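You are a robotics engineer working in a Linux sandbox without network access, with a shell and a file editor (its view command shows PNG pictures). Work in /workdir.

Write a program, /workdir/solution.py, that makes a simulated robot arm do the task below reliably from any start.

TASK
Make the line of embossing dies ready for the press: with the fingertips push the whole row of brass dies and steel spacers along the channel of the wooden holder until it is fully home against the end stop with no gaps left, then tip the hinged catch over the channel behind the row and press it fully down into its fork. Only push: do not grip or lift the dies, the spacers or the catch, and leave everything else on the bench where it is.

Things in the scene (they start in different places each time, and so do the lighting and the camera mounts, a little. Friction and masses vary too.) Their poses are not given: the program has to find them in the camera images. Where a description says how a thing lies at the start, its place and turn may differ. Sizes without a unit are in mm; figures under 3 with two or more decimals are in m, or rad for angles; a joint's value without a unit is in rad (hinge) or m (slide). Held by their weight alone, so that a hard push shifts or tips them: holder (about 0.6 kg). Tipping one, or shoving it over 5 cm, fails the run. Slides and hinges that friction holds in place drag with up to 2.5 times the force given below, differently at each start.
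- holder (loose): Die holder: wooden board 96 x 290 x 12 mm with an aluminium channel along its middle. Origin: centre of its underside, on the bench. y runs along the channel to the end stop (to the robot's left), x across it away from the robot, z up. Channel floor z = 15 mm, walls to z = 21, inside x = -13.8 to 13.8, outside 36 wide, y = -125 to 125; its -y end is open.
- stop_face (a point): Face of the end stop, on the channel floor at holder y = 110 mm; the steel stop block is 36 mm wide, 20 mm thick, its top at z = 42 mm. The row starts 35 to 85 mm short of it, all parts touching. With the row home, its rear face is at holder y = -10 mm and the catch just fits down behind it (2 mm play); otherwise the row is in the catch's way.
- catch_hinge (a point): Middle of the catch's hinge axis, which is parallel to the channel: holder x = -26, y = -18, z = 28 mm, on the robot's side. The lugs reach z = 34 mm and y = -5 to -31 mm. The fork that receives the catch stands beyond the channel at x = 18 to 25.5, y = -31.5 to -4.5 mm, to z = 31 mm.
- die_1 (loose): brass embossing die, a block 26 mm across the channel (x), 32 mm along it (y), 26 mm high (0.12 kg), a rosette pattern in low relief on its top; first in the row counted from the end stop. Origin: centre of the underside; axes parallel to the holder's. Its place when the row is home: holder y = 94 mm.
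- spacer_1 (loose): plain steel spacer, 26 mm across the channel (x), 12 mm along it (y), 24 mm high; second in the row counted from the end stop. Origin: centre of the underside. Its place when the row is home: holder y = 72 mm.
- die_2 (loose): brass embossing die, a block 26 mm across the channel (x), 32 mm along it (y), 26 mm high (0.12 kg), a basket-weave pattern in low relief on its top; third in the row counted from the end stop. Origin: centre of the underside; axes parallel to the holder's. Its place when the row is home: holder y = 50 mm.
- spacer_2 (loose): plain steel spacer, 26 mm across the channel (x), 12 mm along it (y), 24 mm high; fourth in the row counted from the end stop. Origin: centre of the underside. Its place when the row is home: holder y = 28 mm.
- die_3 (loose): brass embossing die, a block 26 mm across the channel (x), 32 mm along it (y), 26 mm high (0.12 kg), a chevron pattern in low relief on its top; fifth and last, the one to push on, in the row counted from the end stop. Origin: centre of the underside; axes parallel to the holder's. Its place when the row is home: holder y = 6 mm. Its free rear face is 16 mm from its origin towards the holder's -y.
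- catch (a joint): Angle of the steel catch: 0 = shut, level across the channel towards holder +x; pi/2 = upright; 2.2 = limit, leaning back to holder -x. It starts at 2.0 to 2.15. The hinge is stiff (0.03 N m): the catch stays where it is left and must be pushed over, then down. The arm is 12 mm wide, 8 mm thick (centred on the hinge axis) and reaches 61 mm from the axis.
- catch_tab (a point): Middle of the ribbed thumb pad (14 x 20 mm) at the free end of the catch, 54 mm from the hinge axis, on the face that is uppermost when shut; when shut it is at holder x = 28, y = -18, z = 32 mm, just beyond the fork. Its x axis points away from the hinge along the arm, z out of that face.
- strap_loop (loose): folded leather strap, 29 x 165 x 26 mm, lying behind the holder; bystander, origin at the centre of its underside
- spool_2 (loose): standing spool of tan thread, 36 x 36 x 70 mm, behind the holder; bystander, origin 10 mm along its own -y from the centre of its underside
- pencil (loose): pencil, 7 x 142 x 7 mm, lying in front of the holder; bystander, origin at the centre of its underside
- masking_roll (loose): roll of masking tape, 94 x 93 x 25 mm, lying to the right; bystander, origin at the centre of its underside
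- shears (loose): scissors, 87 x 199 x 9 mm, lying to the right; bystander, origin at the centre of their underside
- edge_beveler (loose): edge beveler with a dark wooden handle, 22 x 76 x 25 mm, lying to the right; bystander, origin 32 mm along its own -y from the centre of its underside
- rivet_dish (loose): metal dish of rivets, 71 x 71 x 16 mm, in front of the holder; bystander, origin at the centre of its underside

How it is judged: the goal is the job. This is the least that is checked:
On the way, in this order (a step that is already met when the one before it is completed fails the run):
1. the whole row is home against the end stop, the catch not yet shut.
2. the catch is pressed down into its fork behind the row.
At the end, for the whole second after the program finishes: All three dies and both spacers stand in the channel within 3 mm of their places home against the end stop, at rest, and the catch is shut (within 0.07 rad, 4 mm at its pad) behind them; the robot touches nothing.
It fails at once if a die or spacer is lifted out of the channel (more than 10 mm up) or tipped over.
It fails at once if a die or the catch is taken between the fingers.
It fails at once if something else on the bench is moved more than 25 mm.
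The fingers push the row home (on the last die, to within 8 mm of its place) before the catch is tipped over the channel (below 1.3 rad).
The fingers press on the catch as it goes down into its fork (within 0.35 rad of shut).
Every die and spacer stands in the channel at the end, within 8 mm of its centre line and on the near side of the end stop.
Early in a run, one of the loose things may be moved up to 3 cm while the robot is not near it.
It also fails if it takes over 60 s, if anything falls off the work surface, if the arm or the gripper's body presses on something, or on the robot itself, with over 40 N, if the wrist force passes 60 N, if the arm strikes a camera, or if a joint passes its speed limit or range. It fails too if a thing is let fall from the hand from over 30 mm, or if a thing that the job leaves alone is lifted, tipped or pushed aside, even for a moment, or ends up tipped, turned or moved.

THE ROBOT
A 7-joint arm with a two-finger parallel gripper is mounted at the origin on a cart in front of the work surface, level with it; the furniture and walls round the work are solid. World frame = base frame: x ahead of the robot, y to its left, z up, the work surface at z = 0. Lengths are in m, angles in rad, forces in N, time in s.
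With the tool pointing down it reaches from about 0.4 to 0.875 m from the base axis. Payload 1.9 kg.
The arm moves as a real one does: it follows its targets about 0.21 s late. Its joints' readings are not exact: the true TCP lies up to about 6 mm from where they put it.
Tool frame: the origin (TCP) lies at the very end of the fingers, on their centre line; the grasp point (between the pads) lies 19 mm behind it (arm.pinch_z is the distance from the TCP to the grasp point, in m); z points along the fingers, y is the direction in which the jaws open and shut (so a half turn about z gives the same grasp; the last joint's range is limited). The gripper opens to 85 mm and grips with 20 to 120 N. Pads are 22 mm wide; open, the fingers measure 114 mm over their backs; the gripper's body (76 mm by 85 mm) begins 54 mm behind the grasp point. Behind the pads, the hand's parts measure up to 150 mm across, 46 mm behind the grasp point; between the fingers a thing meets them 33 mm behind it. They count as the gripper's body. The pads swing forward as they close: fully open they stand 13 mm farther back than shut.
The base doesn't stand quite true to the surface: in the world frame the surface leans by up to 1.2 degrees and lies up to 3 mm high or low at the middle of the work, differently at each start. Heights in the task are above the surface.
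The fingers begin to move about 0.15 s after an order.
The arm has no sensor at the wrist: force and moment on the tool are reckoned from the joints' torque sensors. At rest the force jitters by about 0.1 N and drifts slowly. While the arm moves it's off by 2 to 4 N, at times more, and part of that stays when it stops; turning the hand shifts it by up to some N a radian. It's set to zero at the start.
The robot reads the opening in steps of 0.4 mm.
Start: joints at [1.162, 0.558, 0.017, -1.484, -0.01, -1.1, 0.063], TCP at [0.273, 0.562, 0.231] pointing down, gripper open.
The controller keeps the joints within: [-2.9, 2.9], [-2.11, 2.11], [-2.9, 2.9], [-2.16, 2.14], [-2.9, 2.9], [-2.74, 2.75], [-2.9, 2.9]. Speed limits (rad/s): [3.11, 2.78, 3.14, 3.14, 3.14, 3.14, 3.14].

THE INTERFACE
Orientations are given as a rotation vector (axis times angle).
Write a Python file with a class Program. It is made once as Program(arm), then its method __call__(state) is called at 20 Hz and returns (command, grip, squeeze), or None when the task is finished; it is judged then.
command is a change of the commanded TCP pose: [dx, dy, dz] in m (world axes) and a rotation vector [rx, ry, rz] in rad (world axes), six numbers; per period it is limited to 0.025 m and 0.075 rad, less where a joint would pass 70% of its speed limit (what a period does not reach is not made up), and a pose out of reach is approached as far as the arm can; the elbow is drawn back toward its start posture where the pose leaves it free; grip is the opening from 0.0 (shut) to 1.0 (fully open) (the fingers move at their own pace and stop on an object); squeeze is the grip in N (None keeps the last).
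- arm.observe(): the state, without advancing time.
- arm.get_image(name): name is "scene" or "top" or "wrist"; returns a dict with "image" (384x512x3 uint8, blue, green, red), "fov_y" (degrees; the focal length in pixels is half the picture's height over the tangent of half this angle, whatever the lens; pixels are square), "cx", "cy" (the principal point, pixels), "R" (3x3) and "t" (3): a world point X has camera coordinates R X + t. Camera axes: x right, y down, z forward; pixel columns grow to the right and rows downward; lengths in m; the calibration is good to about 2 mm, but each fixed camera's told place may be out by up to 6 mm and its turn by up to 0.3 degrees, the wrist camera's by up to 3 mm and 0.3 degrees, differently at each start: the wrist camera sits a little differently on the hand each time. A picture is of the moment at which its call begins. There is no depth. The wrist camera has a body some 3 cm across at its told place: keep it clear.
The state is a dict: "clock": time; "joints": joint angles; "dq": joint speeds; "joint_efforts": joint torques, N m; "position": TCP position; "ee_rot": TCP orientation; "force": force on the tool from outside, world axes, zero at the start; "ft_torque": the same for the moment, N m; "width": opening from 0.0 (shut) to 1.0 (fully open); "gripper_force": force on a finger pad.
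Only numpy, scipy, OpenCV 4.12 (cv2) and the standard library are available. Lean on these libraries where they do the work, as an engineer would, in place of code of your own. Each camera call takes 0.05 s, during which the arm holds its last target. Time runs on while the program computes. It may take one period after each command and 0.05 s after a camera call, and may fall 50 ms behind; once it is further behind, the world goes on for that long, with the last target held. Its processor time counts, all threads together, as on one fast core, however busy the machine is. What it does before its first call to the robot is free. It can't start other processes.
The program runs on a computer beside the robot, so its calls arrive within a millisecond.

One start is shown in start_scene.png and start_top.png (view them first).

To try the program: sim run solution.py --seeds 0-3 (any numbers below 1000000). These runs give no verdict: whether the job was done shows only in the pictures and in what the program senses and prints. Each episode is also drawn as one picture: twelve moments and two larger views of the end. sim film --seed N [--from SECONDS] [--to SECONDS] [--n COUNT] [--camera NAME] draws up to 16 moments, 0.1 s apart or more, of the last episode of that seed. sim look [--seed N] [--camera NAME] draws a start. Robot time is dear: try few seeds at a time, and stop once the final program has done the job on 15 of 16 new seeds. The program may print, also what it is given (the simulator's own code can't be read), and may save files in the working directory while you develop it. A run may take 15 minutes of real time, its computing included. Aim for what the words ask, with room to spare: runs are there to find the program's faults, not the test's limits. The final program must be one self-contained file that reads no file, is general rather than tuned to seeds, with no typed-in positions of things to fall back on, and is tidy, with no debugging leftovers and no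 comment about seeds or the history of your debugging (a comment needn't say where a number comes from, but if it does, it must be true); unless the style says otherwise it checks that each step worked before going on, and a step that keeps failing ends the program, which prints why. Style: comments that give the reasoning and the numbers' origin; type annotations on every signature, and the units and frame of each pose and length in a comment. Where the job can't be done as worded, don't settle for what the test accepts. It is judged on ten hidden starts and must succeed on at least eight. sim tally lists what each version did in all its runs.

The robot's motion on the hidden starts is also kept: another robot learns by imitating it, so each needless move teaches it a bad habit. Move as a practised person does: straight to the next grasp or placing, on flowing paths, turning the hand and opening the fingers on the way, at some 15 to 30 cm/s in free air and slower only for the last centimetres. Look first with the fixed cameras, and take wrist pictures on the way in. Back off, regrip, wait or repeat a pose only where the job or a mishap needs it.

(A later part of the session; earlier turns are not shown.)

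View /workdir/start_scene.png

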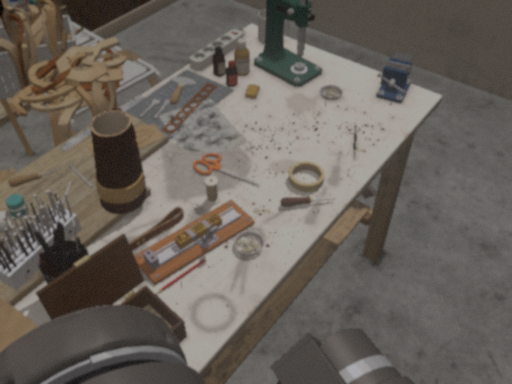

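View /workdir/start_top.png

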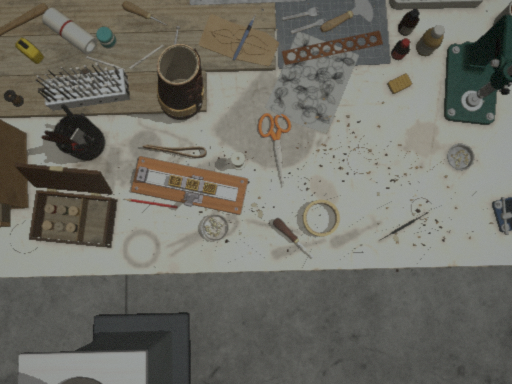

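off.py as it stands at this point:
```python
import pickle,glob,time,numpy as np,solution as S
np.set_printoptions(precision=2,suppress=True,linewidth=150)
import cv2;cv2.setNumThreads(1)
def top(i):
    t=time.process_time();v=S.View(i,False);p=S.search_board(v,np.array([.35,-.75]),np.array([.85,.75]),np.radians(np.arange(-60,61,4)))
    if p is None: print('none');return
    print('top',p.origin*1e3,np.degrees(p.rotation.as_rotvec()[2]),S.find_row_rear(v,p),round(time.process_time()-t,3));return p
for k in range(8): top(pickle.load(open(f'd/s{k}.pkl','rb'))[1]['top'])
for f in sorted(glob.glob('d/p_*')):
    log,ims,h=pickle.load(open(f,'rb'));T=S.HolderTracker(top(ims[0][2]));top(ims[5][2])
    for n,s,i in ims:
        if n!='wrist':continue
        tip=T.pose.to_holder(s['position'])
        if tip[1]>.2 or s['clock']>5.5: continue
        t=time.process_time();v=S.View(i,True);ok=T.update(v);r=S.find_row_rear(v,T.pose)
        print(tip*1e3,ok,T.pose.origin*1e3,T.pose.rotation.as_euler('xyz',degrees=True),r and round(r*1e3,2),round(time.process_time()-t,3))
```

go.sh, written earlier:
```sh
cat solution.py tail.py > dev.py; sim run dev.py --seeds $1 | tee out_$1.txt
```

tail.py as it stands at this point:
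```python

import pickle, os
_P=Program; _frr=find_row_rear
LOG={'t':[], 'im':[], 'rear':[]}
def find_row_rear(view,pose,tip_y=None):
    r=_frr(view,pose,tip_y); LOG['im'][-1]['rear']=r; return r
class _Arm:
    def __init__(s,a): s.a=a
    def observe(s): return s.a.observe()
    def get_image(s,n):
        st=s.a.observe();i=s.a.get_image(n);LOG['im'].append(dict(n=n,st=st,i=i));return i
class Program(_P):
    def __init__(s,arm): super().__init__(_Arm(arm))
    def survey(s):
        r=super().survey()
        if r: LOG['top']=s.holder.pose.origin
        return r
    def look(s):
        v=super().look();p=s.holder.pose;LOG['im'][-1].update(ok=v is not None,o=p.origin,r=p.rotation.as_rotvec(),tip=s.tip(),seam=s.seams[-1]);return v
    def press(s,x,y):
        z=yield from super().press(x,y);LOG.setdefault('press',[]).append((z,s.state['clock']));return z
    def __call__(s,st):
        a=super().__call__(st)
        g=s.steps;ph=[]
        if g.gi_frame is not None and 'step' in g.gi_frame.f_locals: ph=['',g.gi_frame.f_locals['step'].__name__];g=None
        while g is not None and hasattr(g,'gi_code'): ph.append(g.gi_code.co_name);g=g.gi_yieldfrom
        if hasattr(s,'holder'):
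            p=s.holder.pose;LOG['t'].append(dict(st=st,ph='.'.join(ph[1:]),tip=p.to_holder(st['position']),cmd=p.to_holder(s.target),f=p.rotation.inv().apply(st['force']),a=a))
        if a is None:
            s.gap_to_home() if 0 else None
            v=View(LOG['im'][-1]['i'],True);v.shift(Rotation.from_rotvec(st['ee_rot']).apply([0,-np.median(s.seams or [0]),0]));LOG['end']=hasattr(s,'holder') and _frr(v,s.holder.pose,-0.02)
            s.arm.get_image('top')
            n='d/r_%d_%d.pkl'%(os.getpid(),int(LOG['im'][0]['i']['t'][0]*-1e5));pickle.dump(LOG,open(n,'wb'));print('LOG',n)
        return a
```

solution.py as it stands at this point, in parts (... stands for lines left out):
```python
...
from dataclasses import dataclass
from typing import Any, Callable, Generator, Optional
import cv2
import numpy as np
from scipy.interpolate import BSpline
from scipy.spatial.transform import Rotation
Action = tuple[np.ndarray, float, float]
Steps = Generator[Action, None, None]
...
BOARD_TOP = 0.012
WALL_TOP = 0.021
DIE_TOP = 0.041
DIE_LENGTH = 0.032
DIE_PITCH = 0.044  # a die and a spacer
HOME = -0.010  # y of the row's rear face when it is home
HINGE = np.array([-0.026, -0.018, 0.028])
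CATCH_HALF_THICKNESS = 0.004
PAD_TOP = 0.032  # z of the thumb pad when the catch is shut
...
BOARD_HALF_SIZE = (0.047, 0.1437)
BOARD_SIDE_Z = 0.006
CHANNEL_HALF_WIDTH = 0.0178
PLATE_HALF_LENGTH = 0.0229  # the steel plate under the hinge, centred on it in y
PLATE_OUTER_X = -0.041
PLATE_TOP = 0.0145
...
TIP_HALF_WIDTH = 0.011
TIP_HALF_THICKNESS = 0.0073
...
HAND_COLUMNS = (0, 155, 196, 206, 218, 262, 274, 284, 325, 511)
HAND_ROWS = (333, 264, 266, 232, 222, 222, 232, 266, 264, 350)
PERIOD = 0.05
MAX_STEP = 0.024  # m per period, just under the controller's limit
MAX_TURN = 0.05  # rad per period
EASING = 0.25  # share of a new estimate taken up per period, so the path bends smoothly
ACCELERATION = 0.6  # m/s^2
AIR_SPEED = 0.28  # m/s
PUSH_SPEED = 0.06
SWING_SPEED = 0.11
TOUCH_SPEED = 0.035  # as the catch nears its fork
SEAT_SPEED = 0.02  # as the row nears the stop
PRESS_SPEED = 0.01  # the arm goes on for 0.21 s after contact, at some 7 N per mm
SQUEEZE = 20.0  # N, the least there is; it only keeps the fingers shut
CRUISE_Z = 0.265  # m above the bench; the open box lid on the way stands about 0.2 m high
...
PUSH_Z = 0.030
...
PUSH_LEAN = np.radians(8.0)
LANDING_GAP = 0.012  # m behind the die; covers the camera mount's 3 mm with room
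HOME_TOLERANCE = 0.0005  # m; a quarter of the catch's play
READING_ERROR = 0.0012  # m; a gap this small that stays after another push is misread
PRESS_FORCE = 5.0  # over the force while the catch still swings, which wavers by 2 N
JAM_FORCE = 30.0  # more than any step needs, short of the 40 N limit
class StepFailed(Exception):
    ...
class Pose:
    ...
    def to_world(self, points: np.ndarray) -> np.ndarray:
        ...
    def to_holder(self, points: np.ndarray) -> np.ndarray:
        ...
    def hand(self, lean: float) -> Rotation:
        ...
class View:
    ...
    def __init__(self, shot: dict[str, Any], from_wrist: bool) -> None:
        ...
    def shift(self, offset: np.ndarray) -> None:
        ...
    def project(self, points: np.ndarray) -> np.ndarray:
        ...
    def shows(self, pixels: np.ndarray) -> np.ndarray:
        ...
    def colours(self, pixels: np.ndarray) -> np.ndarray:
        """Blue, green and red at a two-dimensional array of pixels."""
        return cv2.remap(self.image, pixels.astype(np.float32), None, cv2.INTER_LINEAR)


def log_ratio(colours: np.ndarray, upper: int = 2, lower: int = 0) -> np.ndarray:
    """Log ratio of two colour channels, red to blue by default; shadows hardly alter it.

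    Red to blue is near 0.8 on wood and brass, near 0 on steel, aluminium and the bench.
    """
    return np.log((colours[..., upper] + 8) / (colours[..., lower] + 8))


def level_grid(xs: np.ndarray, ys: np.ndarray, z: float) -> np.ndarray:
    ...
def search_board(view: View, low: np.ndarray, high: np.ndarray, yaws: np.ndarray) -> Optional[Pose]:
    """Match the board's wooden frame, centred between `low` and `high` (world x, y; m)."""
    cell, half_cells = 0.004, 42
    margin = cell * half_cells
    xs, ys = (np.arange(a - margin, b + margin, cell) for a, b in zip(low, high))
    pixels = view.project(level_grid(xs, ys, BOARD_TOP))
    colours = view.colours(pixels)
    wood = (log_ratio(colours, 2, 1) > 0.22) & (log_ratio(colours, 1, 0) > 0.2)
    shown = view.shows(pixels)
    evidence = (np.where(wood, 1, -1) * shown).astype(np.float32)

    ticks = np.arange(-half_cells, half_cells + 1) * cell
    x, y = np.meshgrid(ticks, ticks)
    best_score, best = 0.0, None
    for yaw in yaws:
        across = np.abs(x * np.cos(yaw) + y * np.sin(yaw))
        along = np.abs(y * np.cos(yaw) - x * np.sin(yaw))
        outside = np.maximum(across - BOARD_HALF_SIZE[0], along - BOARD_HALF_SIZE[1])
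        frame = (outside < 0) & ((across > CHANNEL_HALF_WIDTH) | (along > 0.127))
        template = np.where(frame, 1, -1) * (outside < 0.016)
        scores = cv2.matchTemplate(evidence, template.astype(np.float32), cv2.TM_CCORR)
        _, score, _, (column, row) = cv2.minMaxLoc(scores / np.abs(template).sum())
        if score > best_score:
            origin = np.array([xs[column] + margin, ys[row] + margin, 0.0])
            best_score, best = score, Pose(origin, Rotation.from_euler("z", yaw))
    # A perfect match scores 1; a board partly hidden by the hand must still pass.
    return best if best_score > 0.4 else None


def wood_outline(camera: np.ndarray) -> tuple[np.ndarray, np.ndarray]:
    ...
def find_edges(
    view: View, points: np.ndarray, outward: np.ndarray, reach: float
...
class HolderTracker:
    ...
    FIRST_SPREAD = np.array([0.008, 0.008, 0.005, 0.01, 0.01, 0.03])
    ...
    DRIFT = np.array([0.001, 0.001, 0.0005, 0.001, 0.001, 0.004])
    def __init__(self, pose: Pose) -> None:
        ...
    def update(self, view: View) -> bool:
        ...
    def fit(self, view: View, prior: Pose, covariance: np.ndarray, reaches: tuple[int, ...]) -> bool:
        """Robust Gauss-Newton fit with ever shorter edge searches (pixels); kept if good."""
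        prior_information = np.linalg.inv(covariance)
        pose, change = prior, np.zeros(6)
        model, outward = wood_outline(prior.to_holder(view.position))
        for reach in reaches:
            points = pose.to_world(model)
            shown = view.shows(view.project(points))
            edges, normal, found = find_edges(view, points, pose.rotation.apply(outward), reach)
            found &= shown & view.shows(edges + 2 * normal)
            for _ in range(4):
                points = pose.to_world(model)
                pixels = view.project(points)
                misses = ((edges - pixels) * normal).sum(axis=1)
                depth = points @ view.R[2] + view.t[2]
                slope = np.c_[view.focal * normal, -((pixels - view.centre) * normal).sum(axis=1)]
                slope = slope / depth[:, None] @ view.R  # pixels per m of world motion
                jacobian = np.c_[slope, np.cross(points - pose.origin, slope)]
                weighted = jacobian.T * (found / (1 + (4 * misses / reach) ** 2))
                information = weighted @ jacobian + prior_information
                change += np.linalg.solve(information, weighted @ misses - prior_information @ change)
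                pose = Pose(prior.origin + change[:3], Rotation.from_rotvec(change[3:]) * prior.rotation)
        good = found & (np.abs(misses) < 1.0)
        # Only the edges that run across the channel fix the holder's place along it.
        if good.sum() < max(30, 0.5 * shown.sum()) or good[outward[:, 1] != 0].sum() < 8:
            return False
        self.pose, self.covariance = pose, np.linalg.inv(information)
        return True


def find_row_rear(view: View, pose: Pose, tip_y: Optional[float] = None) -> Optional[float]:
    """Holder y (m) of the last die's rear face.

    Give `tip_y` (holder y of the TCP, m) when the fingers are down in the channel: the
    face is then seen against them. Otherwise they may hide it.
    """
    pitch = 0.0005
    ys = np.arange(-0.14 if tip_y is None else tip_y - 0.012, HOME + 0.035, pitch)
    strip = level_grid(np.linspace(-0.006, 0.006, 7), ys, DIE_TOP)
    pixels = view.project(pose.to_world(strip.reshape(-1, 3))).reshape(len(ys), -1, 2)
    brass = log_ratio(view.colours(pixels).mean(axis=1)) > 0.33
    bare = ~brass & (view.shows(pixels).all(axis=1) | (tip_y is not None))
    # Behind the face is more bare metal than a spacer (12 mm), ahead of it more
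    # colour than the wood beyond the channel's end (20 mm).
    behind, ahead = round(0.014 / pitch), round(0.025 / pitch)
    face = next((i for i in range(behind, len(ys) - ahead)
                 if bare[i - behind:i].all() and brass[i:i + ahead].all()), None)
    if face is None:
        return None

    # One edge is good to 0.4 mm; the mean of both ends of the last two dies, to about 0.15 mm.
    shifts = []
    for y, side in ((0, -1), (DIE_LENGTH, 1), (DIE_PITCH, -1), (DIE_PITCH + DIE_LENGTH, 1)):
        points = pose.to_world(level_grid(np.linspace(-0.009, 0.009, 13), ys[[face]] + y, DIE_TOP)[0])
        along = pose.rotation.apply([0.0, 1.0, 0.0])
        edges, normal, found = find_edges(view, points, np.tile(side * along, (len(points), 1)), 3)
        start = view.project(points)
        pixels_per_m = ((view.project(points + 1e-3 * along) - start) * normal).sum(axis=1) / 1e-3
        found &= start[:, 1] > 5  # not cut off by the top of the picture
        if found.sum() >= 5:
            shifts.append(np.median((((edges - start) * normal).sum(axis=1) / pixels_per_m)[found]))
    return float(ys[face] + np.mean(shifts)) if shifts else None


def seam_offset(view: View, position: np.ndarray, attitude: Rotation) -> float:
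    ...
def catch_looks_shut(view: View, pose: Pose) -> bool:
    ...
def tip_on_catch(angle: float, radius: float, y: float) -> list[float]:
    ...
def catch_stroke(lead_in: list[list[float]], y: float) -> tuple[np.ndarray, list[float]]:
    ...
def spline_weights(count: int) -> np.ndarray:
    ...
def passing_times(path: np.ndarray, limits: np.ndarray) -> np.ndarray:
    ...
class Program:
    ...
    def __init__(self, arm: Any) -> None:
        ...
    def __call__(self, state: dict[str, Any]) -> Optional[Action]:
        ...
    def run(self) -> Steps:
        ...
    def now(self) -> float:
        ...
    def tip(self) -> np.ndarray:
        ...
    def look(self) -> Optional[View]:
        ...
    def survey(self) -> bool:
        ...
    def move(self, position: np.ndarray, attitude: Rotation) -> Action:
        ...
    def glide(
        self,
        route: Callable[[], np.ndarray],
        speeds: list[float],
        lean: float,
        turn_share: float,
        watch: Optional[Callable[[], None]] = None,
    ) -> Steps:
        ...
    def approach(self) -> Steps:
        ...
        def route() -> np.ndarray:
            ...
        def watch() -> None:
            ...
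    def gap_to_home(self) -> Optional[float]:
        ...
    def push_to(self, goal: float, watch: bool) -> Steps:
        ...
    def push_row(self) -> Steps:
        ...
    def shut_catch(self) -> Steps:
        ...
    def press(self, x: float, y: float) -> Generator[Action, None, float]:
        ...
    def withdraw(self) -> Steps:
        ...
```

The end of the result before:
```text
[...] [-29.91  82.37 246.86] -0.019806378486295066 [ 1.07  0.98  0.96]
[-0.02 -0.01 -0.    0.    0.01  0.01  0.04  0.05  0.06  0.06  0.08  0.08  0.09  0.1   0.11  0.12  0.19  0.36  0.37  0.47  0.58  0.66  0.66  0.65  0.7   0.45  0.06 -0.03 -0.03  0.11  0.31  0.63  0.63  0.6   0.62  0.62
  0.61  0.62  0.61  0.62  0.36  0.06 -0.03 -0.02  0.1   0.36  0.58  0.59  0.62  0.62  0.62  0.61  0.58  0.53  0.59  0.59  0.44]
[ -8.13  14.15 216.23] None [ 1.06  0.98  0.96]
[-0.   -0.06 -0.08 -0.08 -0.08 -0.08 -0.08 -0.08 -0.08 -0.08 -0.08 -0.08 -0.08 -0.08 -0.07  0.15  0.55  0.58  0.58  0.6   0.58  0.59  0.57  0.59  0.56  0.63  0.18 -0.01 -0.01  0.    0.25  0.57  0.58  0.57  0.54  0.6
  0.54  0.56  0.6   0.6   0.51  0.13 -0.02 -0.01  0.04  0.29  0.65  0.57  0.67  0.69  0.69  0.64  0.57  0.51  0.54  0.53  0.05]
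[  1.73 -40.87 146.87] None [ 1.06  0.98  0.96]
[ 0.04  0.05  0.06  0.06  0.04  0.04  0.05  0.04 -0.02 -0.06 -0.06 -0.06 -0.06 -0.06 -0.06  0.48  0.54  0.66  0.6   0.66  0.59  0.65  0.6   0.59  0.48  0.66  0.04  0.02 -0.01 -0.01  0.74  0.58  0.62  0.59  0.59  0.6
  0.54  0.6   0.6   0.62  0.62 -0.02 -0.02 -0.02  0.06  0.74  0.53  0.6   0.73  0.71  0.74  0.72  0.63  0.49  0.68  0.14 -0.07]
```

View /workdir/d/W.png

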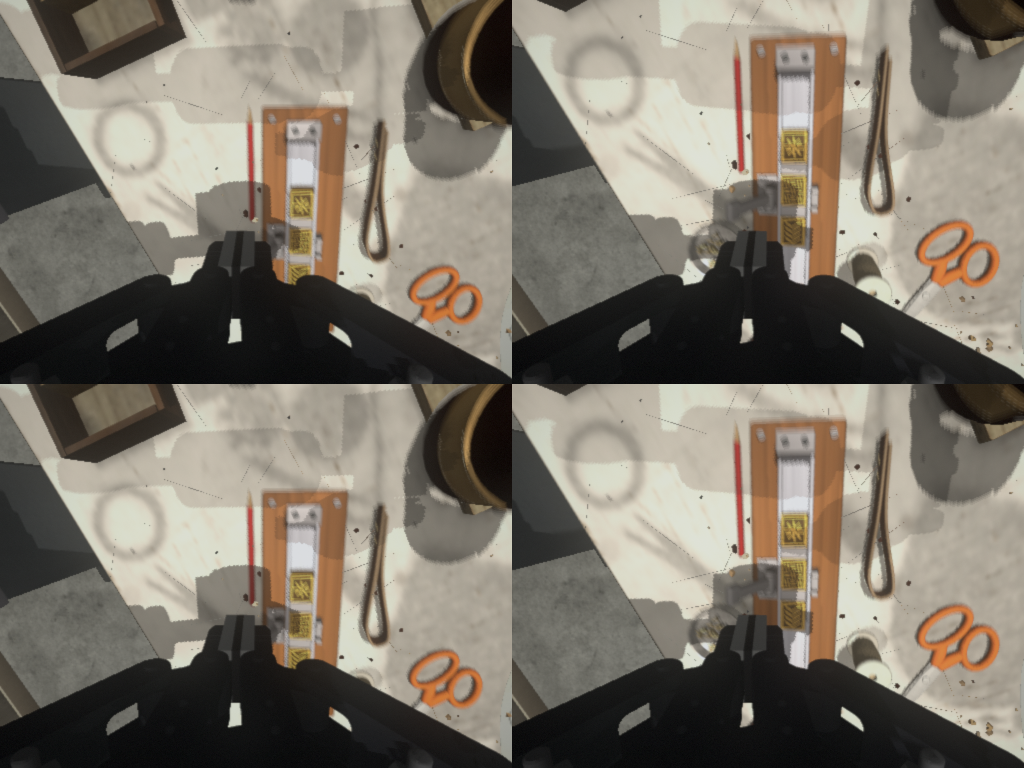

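```bash
cd /workdir; python - <<'E'
s=open('solution.py').read()
def rep(a,b):
    global s
    assert s.count(a)==1,a
    s=s.replace(a,b)
a=s.index("def find_row_rear");b=s.index("\n    # One edge is good")
s=s[:a]+'''def find_row_rear(view: View, pose: Pose, least: float = -0.125) -> Optional[float]:
    """Holder y (m) of the last die's rear face, which is known to be `least` or more.

    The pattern of the whole row is matched to all of the channel that is in view, so one
    die is not taken for another where blur, shadow or the hand hides part of it.
    """
    pitch = 0.0005
    ys = np.arange(-0.105, 0.105, pitch)  # farther out, the wood beyond the channel shows
    strip = level_grid(np.linspace(-0.006, 0.006, 7), ys, DIE_TOP)
    pixels = view.project(pose.to_world(strip.reshape(-1, 3))).reshape(len(ys), -1, 2)
    shown = view.shows(pixels).all(axis=1)
    brass = np.clip((log_ratio(view.colours(pixels[shown]).mean(axis=1)) - 0.1) / 0.35, 0, 1) if shown.any() else ys[:0]
    if brass.sum() * pitch < DIE_LENGTH:
        return None
    faces = np.arange(least, HOME + 0.005, pitch)
    ahead = ys[shown] - faces[:, None]
    expected = (ahead >= 0) & (ahead < 3 * DIE_PITCH) & (ahead % DIE_PITCH < DIE_LENGTH)
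    # The last die and the bare channel behind it count double: the fingers land there.
    misfits = (np.abs(expected - brass) * np.where(ahead < DIE_LENGTH, 2, 1)).mean(axis=1)
    if misfits.min() > 0.3:
        return None
    face = faces[misfits.argmin()]
'''+s[b:]
rep('''    brass = np.clip((log_ratio(view.colours(pixels[shown]).mean(axis=1)) - 0.1) / 0.35, 0, 1) if shown.any() else ys[:0]
''','''    brass = np.clip((log_ratio(view.colours(pixels).mean(axis=1))[shown] - 0.1) / 0.35, 0, 1)
''')
rep("ys[[face]] + y, DIE_TOP)[0])","np.array([face + y]), DIE_TOP)[0])")
rep("    return float(ys[face] + np.mean(shifts)) if shifts else None","    return float(face + np.mean(shifts)) if shifts else float(face)")
rep("Red to blue is near 0.8 on wood and brass,","Red to blue is 0.5 or more on wood and brass,")
open('solution.py','w').write(s)
E
sed -i 's/def find_row_rear(view,pose,tip_y=None):/def find_row_rear(view,pose,tip_y=-.125):/' tail.py
cat > off3.py <<'E'
import pickle,glob,numpy as np,solution as S,cv2
from scipy.spatial.transform import Rotation as Ro
np.set_printoptions(precision=1,suppress=True,linewidth=220,sign=' ')
rng=np.random.default_rng(0)
def deg(i,mode,wrist,fast):
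    I=i['image'].astype(np.float32)
    if mode==1: I=cv2.GaussianBlur(I,(0,0),1.2); I=cv2.blur(I,(1,7)) if wrist and fast else I
    if mode==2: I=I*.55*[.85,1,1.1]+rng.normal(0,4,I.shape)
    if mode==3: g=I.mean(2,keepdims=True);I=(g+(I-g)*.72)*1.15
    return dict(i,image=np.clip(I,0,255).astype(np.uint8))
seen=set()
for f in sorted(glob.glob('d/r_*')):
    k=f.split('_')[-1]
    if k in seen: continue
    seen.add(k);L=pickle.load(open(f,'rb'));print(f)
    for mode in range(4):
        v=S.View(deg(L['im'][0]['i'],mode,0,0),False);p=S.search_board(v,np.array([.35,-.75]),np.array([.85,.75]),np.radians(np.arange(-60,61,4)))
        if p is None: print('  NO TOP');continue
        r=S.find_row_rear(v,p);o=[r*1e3 if r else np.nan];T=S.HolderTracker(p)
        for m in L['im'][1:]:
            if m['n']!='wrist':continue
            v=S.View(deg(m['i'],mode,1,m['tip'][2]>.11),True);a=Ro.from_rotvec(m['st']['ee_rot']);v.shift(a.apply([0,-S.seam_offset(v,m['st']['position'],a),0]))
            if not T.update(v): o.append(999);continue
            r=S.find_row_rear(v,T.pose,*([m['tip'][1]] if m['tip'][2]<.045 else []));o.append(r*1e3 if r else np.nan)
        print('  ',np.array(o))
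E
python off3.py
```

```text
d/r_1258_42747.pkl
   [-52.5 -49.2 -49.7 -50.  -50.  -50.  -49.8 -29.  -15.8  -9.7]
   [-52.6 -48.5 -48.4 -50.5 -50.  -50.  -49.9 -29.1 -15.9  -9.8]
   [-52.6 999.  -49.6 -50.  -50.  -50.  -49.9 -29.1 -15.8  -9.6]
   [-52.4 -49.2 -49.7 -50.  -50.  -49.9 -49.8 -29.  -15.8  -9.7]
d/r_1383_43367.pkl
   [-73.5 999.  -74.3 -74.  -74.1 -74.1 -73.9 -53.7 -36.2 -15.5  -9.4  -9.5  -9.5  -9.5]
   [-77.3 999.  -73.6 -74.6 -74.2 -74.1 -74.  -53.7 -36.2 -15.5  -9.4  -9.5  -9.5  -9.6]
   [-77.4 999.  999.  -73.9 -74.  -74.  -73.9 -53.6 -36.1 -15.3  -9.3  -9.3  -9.4  -9.5]
   [-77.5 999.  999.  999.  999.  999.  999.  999.  999.  999.  999.  999.  999.  999. ]
d/r_1458_42215.pkl
   [-62.9 -59.1 -59.2 -59.1 -59.1 -59.  -58.9 -40.  -22.2  -9.7 -10.2]
   [-63.2 -58.4 -58.6 -60.1 -59.2 -59.1 -59.1 -40.1 -22.2  -9.7 -10.2]
   [-62.9 -58.8 -59.2 -59.3 -59.  -59.  -59.1 -40.1 -22.2  -9.6 -10.2]
   [-57.6 -59.1 -59.2 -59.1 -59.1 -59.  -58.9 -40.  -22.2  -9.7 -10.2]
d/r_1462_43231.pkl
   [-73.2 -73.7 -73.9 -73.8 -73.8 -73.7 -73.6 -52.7 -35.2 -16.9  -9.8 -10.1]
   [-73.2 -73.3 -72.4 -74.3 -73.8 -73.7 -73.6 -52.6 -35.1 -16.8  -9.8 -10.1]
   [-73.5 999.  -73.9 -73.8 -73.8 -73.8 -73.6 -52.6 -35.1 -16.9 -10.   -9.9]
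   [-73.2 -73.7 -73.9 -73.8 -73.8 -73.7 -73.6 -52.7 -35.2 -16.9  -9.8 -10.1]
d/r_1564_43100.pkl
   [-79.3 -76.4 -76.3 -76.5 -76.5 -76.3 -76.1 -53.4 -32.2 -15.   -9.9  -9.9  -9.9  -9.9  -9.9]
   [-79.3 -71.4 -76.1 -77.1 -77.4 -76.5 -76.4 -53.6 -32.3 -15.1  -9.9  -9.9  -9.9  -9.9  -9.9]
   [-79.6 -75.5 -76.4 -76.6 -76.4 -76.2 -76.1 -53.5 -32.2 -15.   -9.9  -9.9  -9.9  -9.9  -9.9]
   [-79.4 -75.7 -76.3 -76.5 -76.5 -76.3 -76.2 -53.4 -32.2 -15.   -9.9  -9.9  -9.9  -9.9  -9.9]
d/r_1566_43003.pkl
   [-77.8 -76.1 -76.6 -76.5 -76.6 -76.5 -76.4 -54.7 -37.  -17.4  -9.7 -10.2]
   [-77.9 -75.5 -75.2 -77.  -76.7 -76.5 -76.4 -54.7 -37.  -17.4  -9.7 -10.1]
   [-78.  -76.  -76.3 -76.5 -76.6 -76.6 -76.5 -54.7 -37.  -17.5  -9.7 -10.1]
   [-77.8 -76.1 -76.5 -76.5 -76.5 -76.5 -76.4 -54.7 -37.  -17.4  -9.7 -10.2]
d/r_1567_46077.pkl
   [-65.5 -63.3 -63.8 -63.9 -63.8 -63.8 -63.7 -42.8 -25.4  -9.8  -9.8  -9.8  -9.8 -10.5]
   [-65.6 -63.5 -62.8 -64.5 -64.  -63.8 -63.8 -42.8 -25.5  -9.8  -9.8  -9.8  -9.8 -10.5]
   [-65.3 -63.4 -63.8 -63.9 -63.7 -63.8 -63.6 -42.8 -25.4  -9.7  -9.8  -9.7  -9.8 -10.6]
  NO TOP
d/r_1569_45481.pkl
   [-53.3 -49.5 -52.1 -52.  -52.  -52.  -51.8 -34.3 -15.9  -9.9 -10.3]
   [-53.3 -50.2 -51.4 -52.4 -51.9 -51.9 -51.8 -34.2 -15.9  -9.8 -10.2]
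   [-53.6 -49.4 -52.  -52.1 -51.9 -52.  -52.  -34.5 -15.9 -10.  -10.3]
   [-53.2 -49.5 -52.1 -52.  -52.  -52.  -51.9 -34.3 -16.   -9.9 -10.3]
d/r_1764_43423.pkl
   [-74.8 -75.9 -75.9 -76.  -75.9 -75.8 -75.8 -74.5 -52.  -31.2 -16.9 -10.3 -10.2]
   [-74.8 -75.6 -75.1 -76.7 -76.5 -76.  -75.9 -74.7 -52.1 -31.2 -17.  -10.3 -10.2]
   [-75.2 -76.  -75.7 -75.9 -75.8 -75.7 -75.7 -74.4 -51.9 -31.1 -16.8 -10.  -10.2]
   [-74.8 -76.1 -75.9 -76.  -75.9 -75.8 -75.7 -74.5 -52.  -31.2 -16.9 -10.2 -10.2]
d/r_1854_42743.pkl
   [-52.1 -49.3 -49.4 -49.6 -49.7 -49.7 -49.6 -28.  -15.4  -9.8 -10.2 -10.3]
   [-52.2 -49.2 -48.  -48.3 -49.7 -49.7 -49.7 -28.1 -15.5  -9.9 -10.2 -10.3]
   [-52.4 -49.4 -49.3 -49.5 -49.6 -49.7 -49.5 -27.9 -15.2  -9.7 -10.1 -10.2]
   [-47.5 -49.3 -49.3 -49.6 -49.7 -49.7 -49.6 -28.  -15.4  -9.8 -10.2 -10.3]
d/r_2080_47256.pkl
   [-66.8 -65.2 -64.5 -65.5]
   [-66.9 -67.1 -66.8 -66.1]
   [-67.3 -63.4 -65.  -65.6]
  NO TOP
```

```bash
cd /workdir; python - <<'E'
s=open('solution.py').read()
def rep(a,b):
    global s
    assert s.count(a)==1,a
    s=s.replace(a,b)
rep('''    wood = (log_ratio(colours, 2, 1) > 0.22) & (log_ratio(colours, 1, 0) > 0.2)
    shown = view.shows(pixels)
    evidence = (np.where(wood, 1, -1) * shown).astype(np.float32)
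''','''    # Wood is orange: red above green and green above blue, where grey has neither.
    orange = np.minimum(log_ratio(colours, 2, 1), log_ratio(colours, 1, 0))
    evidence = (np.clip((orange - 0.13) / 0.06, -1, 1) * view.shows(pixels)).astype(np.float32)
''')
open('solution.py','w').write(s)
E
python off3.py | cut -c1-100; python off.py | grep top | head -8 | cut -c1-70
```

```text
d/r_1258_42747.pkl
   [-52.5 999.  -49.7 -50.  -50.  -50.  -49.8 -29.  -15.8  -9.7]
   [-52.6 999.  -48.4 -50.6 -50.1 -50.  -49.9 -29.1 -15.9  -9.8]
   [-52.6 999.  -49.6 -50.  -50.  -50.  -49.9 -29.1 -15.8  -9.6]
   [-52.4 -49.2 -49.7 -50.  -50.  -49.9 -49.8 -29.  -15.8  -9.7]
d/r_1383_43367.pkl
   [-73.5 999.  -74.3 -74.  -74.1 -74.1 -73.9 -53.7 -36.2 -15.5  -9.4  -9.5  -9.5  -9.5]
   [-73.3 999.  -73.6 -74.6 -74.2 -74.1 -74.  -53.7 -36.2 -15.5  -9.4  -9.5  -9.5  -9.6]
   [-73.4 999.  -74.2 -74.  -74.2 -74.  -73.9 -53.6 -36.1 -15.3  -9.3  -9.3  -9.4  -9.6]
   [-73.5 999.  999.  999.  999.  999.  999.  999.  999.  999.  999.  999.  999.  999. ]
d/r_1458_42215.pkl
   [-62.9 999.  -59.2 -59.1 -59.  -59.  -58.9 -40.  -22.2  -9.6 -10.2]
   [-63.2 999.  -58.7 -60.2 -59.3 -59.1 -59.1 -40.1 -22.2  -9.7 -10.2]
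   [-62.9 999.  -59.3 -59.2 -59.  -59.  -59.1 -40.1 -22.2  -9.6 -10.2]
   [-63.  999.  -59.2 -59.1 -59.  -59.  -58.9 -40.  -22.2  -9.7 -10.2]
d/r_1462_43231.pkl
   [-73.2 -73.7 -73.9 -73.8 -73.8 -73.7 -73.6 -52.7 -35.2 -16.9  -9.8 -10.1]
   [-73.2 -73.3 -72.4 -74.3 -73.8 -73.7 -73.6 -52.6 -35.1 -16.8  -9.8 -10.1]
   [-73.5 999.  -73.9 -73.8 -73.8 -73.8 -73.6 -52.7 -35.2 -16.9 -10.   -9.9]
   [-73.2 -73.7 -73.9 -73.8 -73.8 -73.7 -73.6 -52.7 -35.2 -16.9  -9.8 -10.1]
d/r_1564_43100.pkl
   [-79.3 -76.4 -76.3 -76.5 -76.5 -76.3 -76.1 -53.4 -32.2 -15.   -9.9  -9.9  -9.9  -9.9  -9.9]
   [-79.3 -71.4 -76.1 -77.1 -77.4 -76.5 -76.4 -53.6 -32.3 -15.1  -9.9  -9.9  -9.9  -9.9  -9.9]
   [-79.6 -75.5 -76.4 -76.6 -76.4 -76.2 -76.1 -53.5 -32.2 -15.   -9.9  -9.9  -9.9  -9.9  -9.9]
   [-79.4 -75.7 -76.3 -76.5 -76.5 -76.3 -76.2 -53.4 -32.2 -15.   -9.9  -9.9  -9.9  -9.9  -9.9]
d/r_1566_43003.pkl
   [-77.8 -76.1 -76.6 -76.5 -76.6 -76.5 -76.4 -54.7 -37.  -17.4  -9.7 -10.2]
   [-77.9 -75.5 -75.2 -77.  -76.7 -76.5 -76.4 -54.7 -37.  -17.4  -9.7 -10.1]
   [-78.  -76.  -76.3 -76.5 -76.6 -76.6 -76.5 -54.7 -37.  -17.5  -9.7 -10.1]
   [-77.8 -76.1 -76.5 -76.5 -76.5 -76.5 -76.4 -54.7 -37.  -17.4  -9.7 -10.2]
d/r_1567_46077.pkl
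   [-65.5 -63.3 -63.8 -63.9 -63.8 -63.8 -63.7 -42.8 -25.4  -9.8  -9.8  -9.8  -9.8 -10.5]
   [-65.6 -63.5 -62.8 -64.5 -64.  -63.8 -63.8 -42.8 -25.5  -9.8  -9.8  -9.8  -9.8 -10.5]
   [-65.3 -63.4 -63.8 -63.9 -63.7 -63.8 -63.6 -42.8 -25.4  -9.7  -9.8  -9.7  -9.8 -10.6]
   [-65.5 -63.3 -63.7 -63.9 -63.8 -63.8 -63.7 -42.8 -25.4  -9.8  -9.8  -9.8  -9.8 -10.5]
d/r_1569_45481.pkl
   [-53.3 -49.5 -52.1 -52.  -52.  -52.  -51.8 -34.3 -15.9  -9.9 -10.3]
   [-53.3 -50.  -51.3 -52.4 -51.9 -51.9 -51.8 -34.2 -15.9  -9.8 -10.2]
   [-53.6 -49.5 -52.  -52.2 -51.9 -52.  -52.  -34.5 -15.9 -10.  -10.3]
   [-53.2 -49.5 -52.1 -52.  -52.  -52.  -51.9 -34.3 -16.   -9.9 -10.3]
d/r_1764_43423.pkl
   [-74.8 -75.9 -75.9 -76.  -75.9 -75.8 -75.8 -74.5 -52.  -31.2 -16.9 -10.3 -10.2]
   [-74.8 -75.5 -75.  -76.6 -76.5 -76.  -75.9 -74.7 -52.1 -31.2 -17.  -10.3 -10.2]
   [-75.2 -76.  -75.7 -75.9 -75.8 -75.7 -75.7 -74.4 -51.9 -31.1 -16.8 -10.1 -10.2]
   [-74.8 -76.1 -75.9 -76.  -75.9 -75.8 -75.7 -74.5 -52.  -31.2 -16.9 -10.2 -10.2]
d/r_1854_42743.pkl
   [-52.1 -49.3 -49.4 -49.6 -49.7 -49.7 -49.6 -28.  -15.4  -9.8 -10.2 -10.3]
   [-52.2 -49.2 -48.  -48.3 -49.7 -49.7 -49.7 -28.1 -15.5  -9.9 -10.2 -10.3]
   [-52.4 -49.4 -49.3 -49.5 -49.6 -49.7 -49.5 -27.9 -15.2  -9.7 -10.1 -10.2]
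   [-52.1 -49.3 -49.3 -49.6 -49.7 -49.7 -49.6 -28.  -15.4  -9.8 -10.2 -10.3]
d/r_2080_47256.pkl
   [-63.2 -65.2 -64.5 -65.5]
   [-63.3 -67.1 -66.8 -66.1]
   [-63.7 -63.4 -65.  -65.6]
   [  nan -65.3 -65.4 -65.5]
top [ 554. -294.    0.] -28.0 -0.06292556774681729 0.099
top [ 566. -294.    0.] -12.000000000000002 -0.07320960751767674 0.092
top [ 518. -394.    0.] -28.0 -0.052451022409408875 0.086
top [ 526. -302.    0.] -4.0 -0.07352069523711176 0.09
top [ 518. -286.    0.] -20.0 -0.06549190073401374 0.092
top [ 602. -230.    0.] -20.0 -0.07926604483859143 0.089
top [ 550. -342.    0.] -28.0 -0.07782156309927456 0.098
top [ 562. -286.    0.] -24.000000000000004 -0.05327949011894582 0.091
```

```bash
cd /workdir; cat > dbg.py <<'E'
import pickle,numpy as np,solution as S,cv2,re
src=open('solution.py').read().replace("    return best if best_score","    print('score',round(best_score,2),end=' ')\n    return best if best_score").replace("        # Only the edges that run","        print('good',good.sum(),found.sum(),shown.sum(),good[outward[:,1]!=0].sum(),end=' ')\n        # Only").replace("    if misfits.min() > 0.3","    print('misfit',round(misfits.min(),2),end=' ')\n    if misfits.min() > 0.3")
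exec(src,S.__dict__)
for f in ('d/r_1383_43367.pkl','d/r_2080_47256.pkl'):
  L=pickle.load(open(f,'rb'))
  for sat,gain in ((1,1),(.72,1.15)):
    def deg(i):
        I=i['image'].astype(np.float32);g=I.mean(2,keepdims=True);return dict(i,image=np.clip((g+(I-g)*sat)*gain,0,255).astype(np.uint8))
    v=S.View(deg(L['im'][0]['i']),False);p=S.search_board(v,np.array([.35,-.75]),np.array([.85,.75]),np.radians(np.arange(-60,61,4)));print(S.find_row_rear(v,p));T=S.HolderTracker(p)
    for m in L['im'][1:6]:
        if m['n']=='wrist': v=S.View(deg(m['i']),True);print(T.update(v),S.find_row_rear(v,T.pose))
E
python dbg.py
```

```text
score 0.72 misfit 0.03 -0.07352069523711176
score 0.38 misfit 0.07 False -0.08432480305481364
score 0.44 good 140 142 144 39 misfit 0.02 True -0.07429702127741611
good 156 157 160 44 misfit 0.01 True -0.07402130120029429
good 119 121 127 41 misfit 0.01 True -0.07408264881541603
good 86 89 99 34 misfit 0.01 True -0.07409485193266993
score 0.73 misfit 0.09 -0.07353115390873984
score 0.35 misfit 0.06 False -0.08431863296703511
score 0.39 misfit 0.04 False -0.08694007355470358
score 0.4 good 156 157 160 44 misfit 0.07 True -0.0740042070365798
good 119 119 127 41 misfit 0.04 True -0.07408299270129319
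good 78 84 98 32 misfit 0.03 True -0.07409808205752307
score 0.78 misfit 0.16 -0.063231473449031
score 0.46 good 116 123 123 38 misfit 0.06 True -0.0651682170270741
good 141 162 165 39 misfit 0.03 True -0.06448116678241225
good 140 147 149 34 misfit 0.02 True -0.06547050724873432
score 0.7 misfit 0.33 None
score 0.46 good 104 105 123 23 misfit 0.1 True -0.0652325363389905
good 136 138 166 33 misfit 0.1 True -0.065404731225857
good 138 147 149 34 misfit 0.06 True -0.06548506090052916
```

```bash
cd /workdir; python - <<'E'
s=open('solution.py').read()
def rep(a,b):
    global s
    assert s.count(a)==1,a
    s=s.replace(a,b)
rep("best_score > 0.4","best_score > 0.25")
rep("# A perfect match scores 1; a board partly hidden by the hand must still pass.","# A perfect match scores 1, a board half hidden by the hand about 0.4.")
rep("    if misfits.min() > 0.3:\n","    if misfits.min() > 0.45:  # a true match misfits by under 0.2\n")
open('solution.py','w').write(s)
E
python off3.py | grep -c -E '999|nan|NO'; python off3.py | grep -E '999|nan|NO'; sim run solution.py --seeds 100 | grep -v drawn;  sim run solution.py --seeds 200-207 | grep -v drawn
```

```text
0
seed 100: ran (12.45 s)
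  peaks (forces smoothed over 0.04 s; joint_speed as a share of its limit): {'wrist_N': 19.97, 'joint_speed': 0.23}
  printed:
    Done: the row is home and the catch is shut; the holder slid 2.1 mm.
1 run
seed 200: ran (12.15 s)
  peaks (forces smoothed over 0.04 s; joint_speed as a share of its limit): {'wrist_N': 20.22, 'joint_speed': 0.22}
  printed:
    Done: the row is home and the catch is shut; the holder slid 0.8 mm.
seed 201: ran (12.3 s)
  peaks (forces smoothed over 0.04 s; joint_speed as a share of its limit): {'wrist_N': 19.0, 'joint_speed': 0.24}
  printed:
    Done: the row is home and the catch is shut; the holder slid 1.8 mm.
seed 202: ran (12.45 s)
  peaks (forces smoothed over 0.04 s; joint_speed as a share of its limit): {'wrist_N': 17.14, 'joint_speed': 0.23}
  printed:
    Done: the row is home and the catch is shut; the holder slid 1.2 mm.
seed 203: ran (11.75 s)
  peaks (forces smoothed over 0.04 s; joint_speed as a share of its limit): {'wrist_N': 19.55, 'joint_speed': 0.22}
  printed:
    Done: the row is home and the catch is shut; the holder slid 1.3 mm.
seed 204: ran (12.6 s)
  peaks (forces smoothed over 0.04 s; joint_speed as a share of its limit): {'wrist_N': 17.79, 'joint_speed': 0.23}
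  printed:
    Done: the row is home and the catch is shut; the holder slid 1.0 mm.
seed 205: ran (12.9 s)
  peaks (forces smoothed over 0.04 s; joint_speed as a share of its limit): {'wrist_N': 16.87, 'joint_speed': 0.24}
  printed:
    Done: the row is home and the catch is shut; the holder slid 0.4 mm.
seed 206: ran (12.65 s)
  peaks (forces smoothed over 0.04 s; joint_speed as a share of its limit): {'wrist_N': 19.41, 'joint_speed': 0.22}
  printed:
    Done: the row is home and the catch is shut; the holder slid 0.6 mm.
seed 207: ran (12.2 s)
  peaks (forces smoothed over 0.04 s; joint_speed as a share of its limit): {'wrist_N': 19.95, 'joint_speed': 0.22}
  printed:
    Done: the row is home and the catch is shut; the holder slid 1.0 mm.
8 run
```

```bash
cd /workdir; sim run solution.py --seeds 208-215 | grep -v drawn; python - <<'E'
import cv2,glob,numpy as np,os
O=[];T=[]
for s in range(200,216):
    I=cv2.imread(max(glob.glob(f'pics/film_*_{s}.png'),key=os.path.getmtime))
    O.append(cv2.putText(I[675:1000,130:530].copy(),str(s),(5,25),0,.8,(255,0,0),2))
    T.append(np.hstack([cv2.resize(I[70:200,60:230],(260,200),interpolation=cv2.INTER_CUBIC),I[790:990,740:1000]]))
cv2.imwrite('d/E.png',np.vstack([np.hstack(O[i:i+4]) for i in range(0,16,4)]))
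E
sim film --seed 213 --from 4.6 --to 11 --n 16 --camera wrist; sim tally | tail -12
```

View /workdir/d/E.png

```text
seed 208: ran (12.2 s)
  peaks (forces smoothed over 0.04 s; joint_speed as a share of its limit): {'wrist_N': 20.36, 'joint_speed': 0.22}
  printed:
    Done: the row is home and the catch is shut; the holder slid 0.7 mm.
seed 209: ran (12.25 s)
  peaks (forces smoothed over 0.04 s; joint_speed as a share of its limit): {'wrist_N': 19.0, 'joint_speed': 0.22}
  printed:
    Done: the row is home and the catch is shut; the holder slid 1.2 mm.
seed 210: ran (12.15 s)
  peaks (forces smoothed over 0.04 s; joint_speed as a share of its limit): {'wrist_N': 18.76, 'joint_speed': 0.23}
  printed:
    Done: the row is home and the catch is shut; the holder slid 1.0 mm.
seed 211: ran (11.8 s)
  peaks (forces smoothed over 0.04 s; joint_speed as a share of its limit): {'wrist_N': 18.99, 'joint_speed': 0.23}
  printed:
    Done: the row is home and the catch is shut; the holder slid 1.1 mm.
seed 212: ran (12.6 s)
  peaks (forces smoothed over 0.04 s; joint_speed as a share of its limit): {'wrist_N': 17.02, 'joint_speed': 0.23}
  printed:
    Done: the row is home and the catch is shut; the holder slid 0.8 mm.
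seed 213: ran (11.95 s)
  peaks (forces smoothed over 0.04 s; joint_speed as a share of its limit): {'wrist_N': 19.12, 'joint_speed': 0.22}
  printed:
    Done: the row is home and the catch is shut; the holder slid 0.5 mm.
seed 214: ran (11.85 s)
  peaks (forces smoothed over 0.04 s; joint_speed as a share of its limit): {'wrist_N': 16.76, 'joint_speed': 0.26}
  printed:
    Done: the row is home and the catch is shut; the holder slid 1.4 mm.
seed 215: ran (12.6 s)
  peaks (forces smoothed over 0.04 s; joint_speed as a share of its limit): {'wrist_N': 16.91, 'joint_speed': 0.24}
  printed:
    Done: the row is home and the catch is shut; the holder slid 1.5 mm.
8 run
picture: /workdir/pics/part_2_213.png
version 1, probe.py: 8 runs, on seeds 0-7; peak wrist force 0 N, highest fall 0 mm, largest shift of a thing to be left alone 0 mm
version 2, probe2.py: 4 runs, on seeds 0-3; peak wrist force 1 N, highest fall 0 mm, largest shift of a thing to be left alone 0 mm
version 3, dev.py: 1 runs, on seeds 0; peak wrist force 26 N, highest fall 0 mm, largest shift of a thing to be left alone 64 mm
version 4, dev.py: 2 runs, on seeds 0-1; peak wrist force 38 N, highest fall 0 mm, largest shift of a thing to be left alone 0 mm
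version 5, dev.py: 4 runs, on seeds 0-3; peak wrist force 15 N, highest fall 0 mm, largest shift of a thing to be left alone 0 mm
version 6, dev.py: 4 runs, on seeds 4-7; peak wrist force 20 N, highest fall 1 mm, largest shift of a thing to be left alone 0 mm
version 7, dev.py: 4 runs, on seeds 5-8; peak wrist force 21 N, highest fall 0 mm, largest shift of a thing to be left alone 0 mm
version 8, dev.py: 1 runs, on seeds 9; peak wrist force 18 N, highest fall 0 mm, largest shift of a thing to be left alone 0 mm
version 9, solution.py: 8 runs, on seeds 100-107; peak wrist force 66 N, highest fall 0 mm, largest shift of a thing to be left alone 0 mm
version 10, dev.py: 1 runs, on seeds 100; peak wrist force 1 N, highest fall 0 mm, largest shift of a thing to be left alone 0 mm
version 11, solution.py as it stands: 17 runs, on seeds 100,200-215; peak wrist force 20 N, highest fall 0 mm, largest shift of a thing to be left alone 0 mm
```

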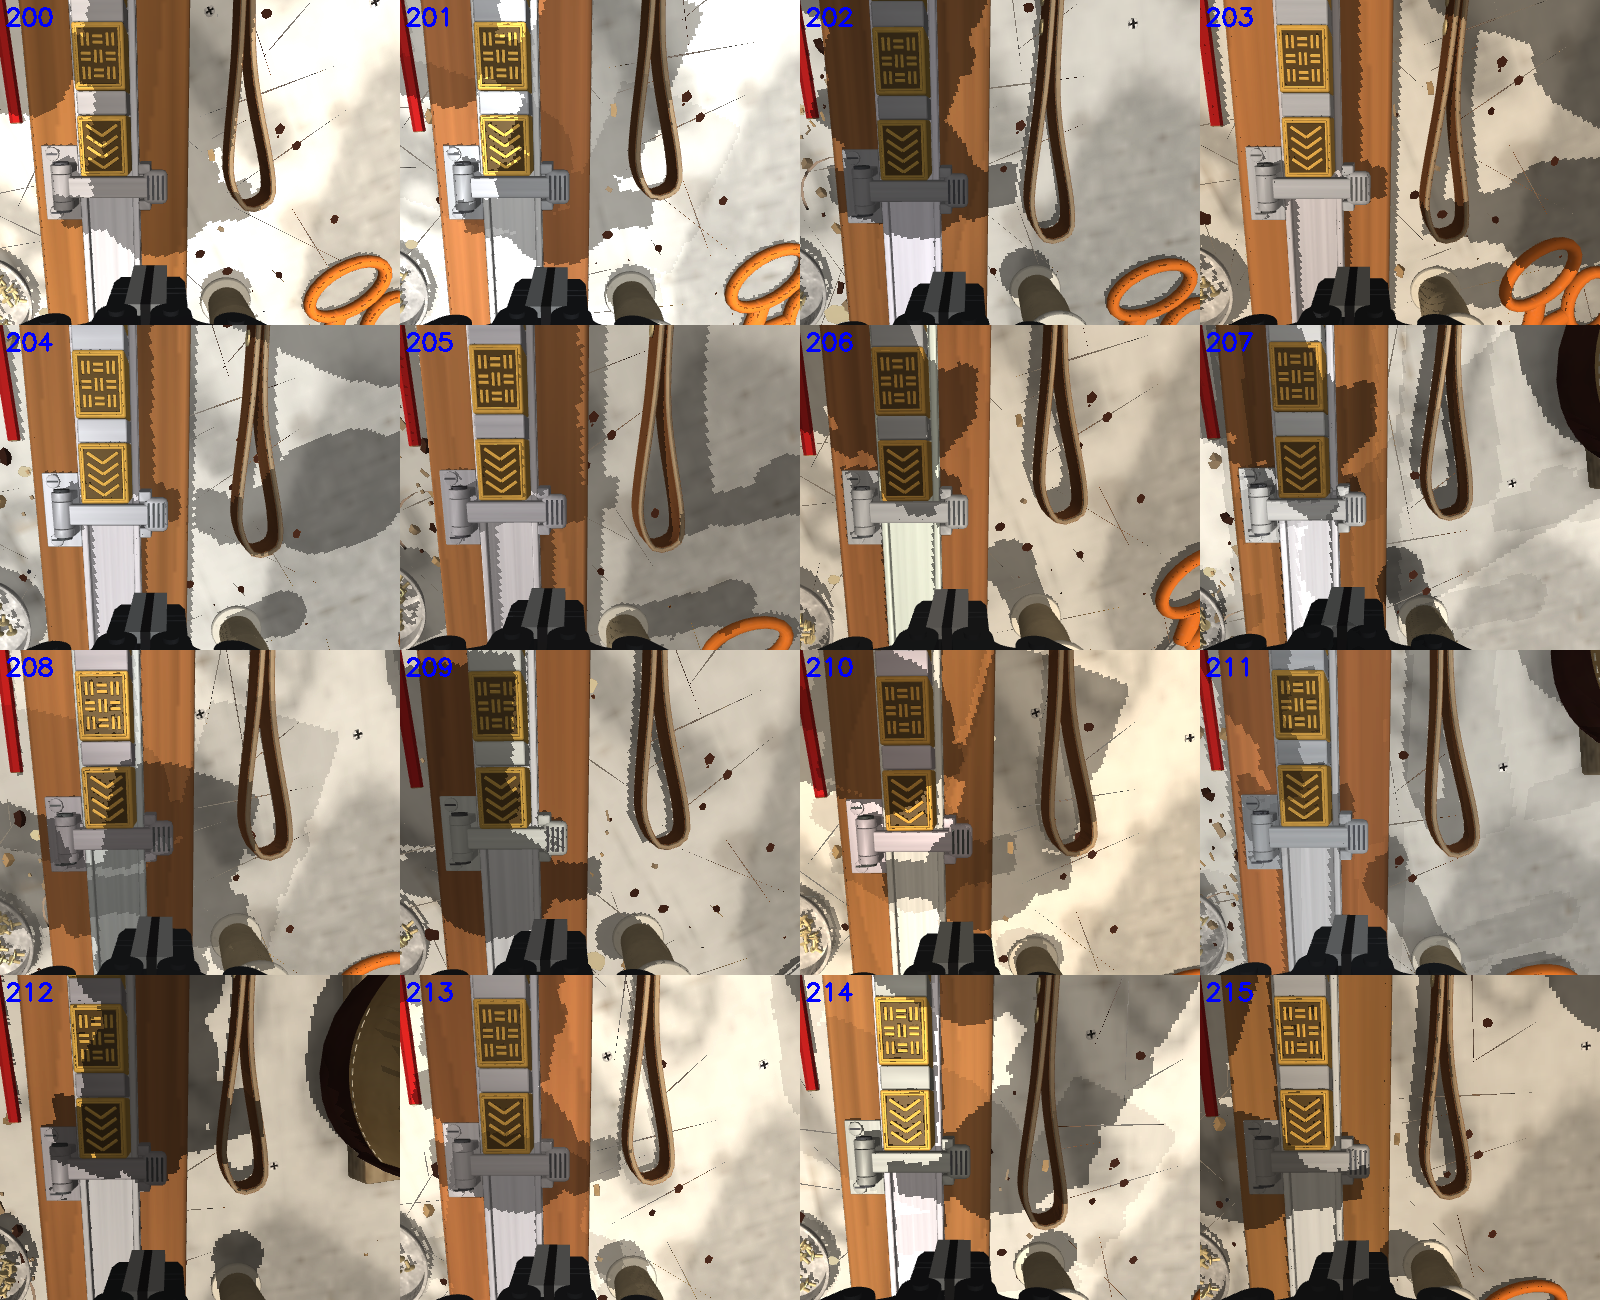

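View /workdir/pics/part_2_213.png

```bash
cd /workdir; mkdir -p dev_files; mv probe*.py v*.py fit*.py off*.py lag.py dbg.py dev.py tail.py show.py summ.py go.sh o*.txt d dev_files/; grep -n -i -E 'seed|open\(|pickle|debug' solution.py; wc -l solution.py; ls
```

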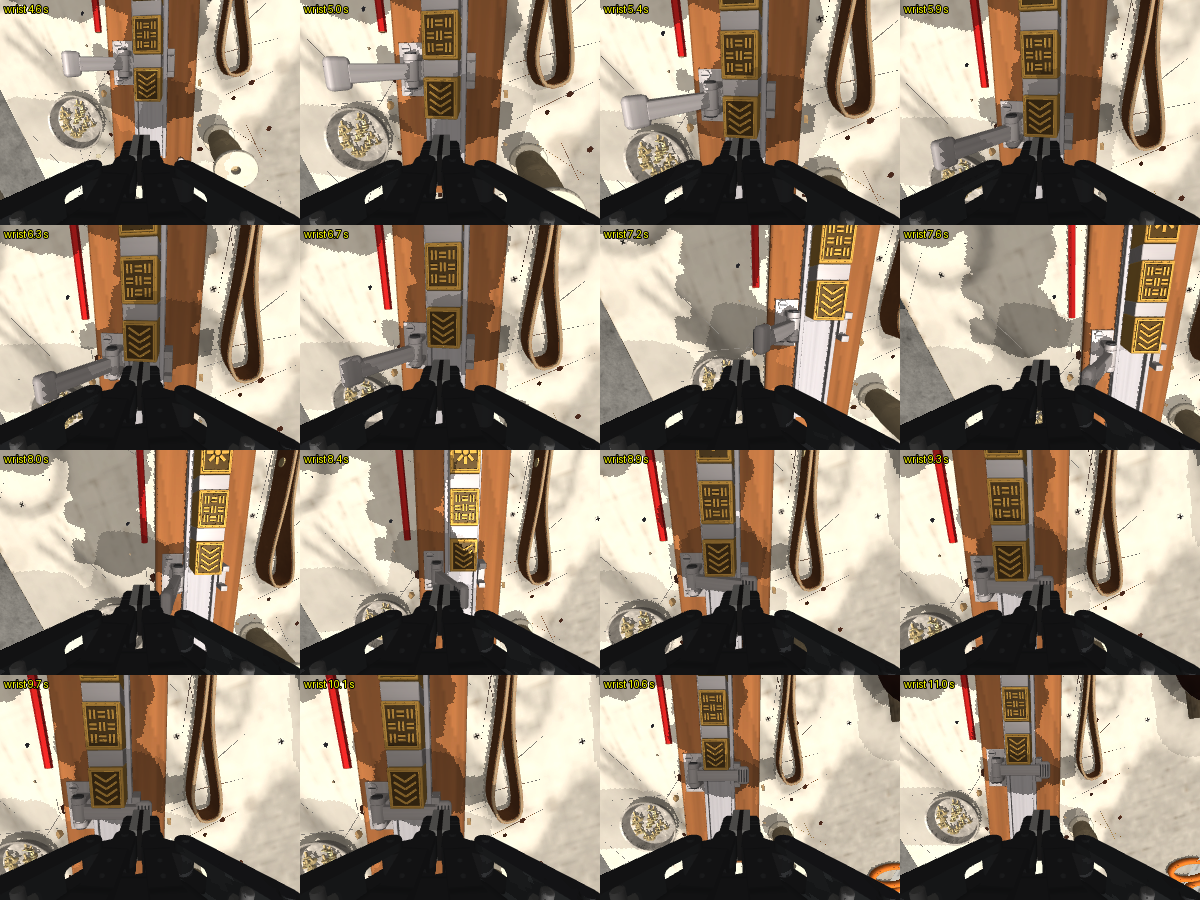

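```text
621 solution.py
dev_files
pics
solution.py
start_scene.png
start_top.png
```

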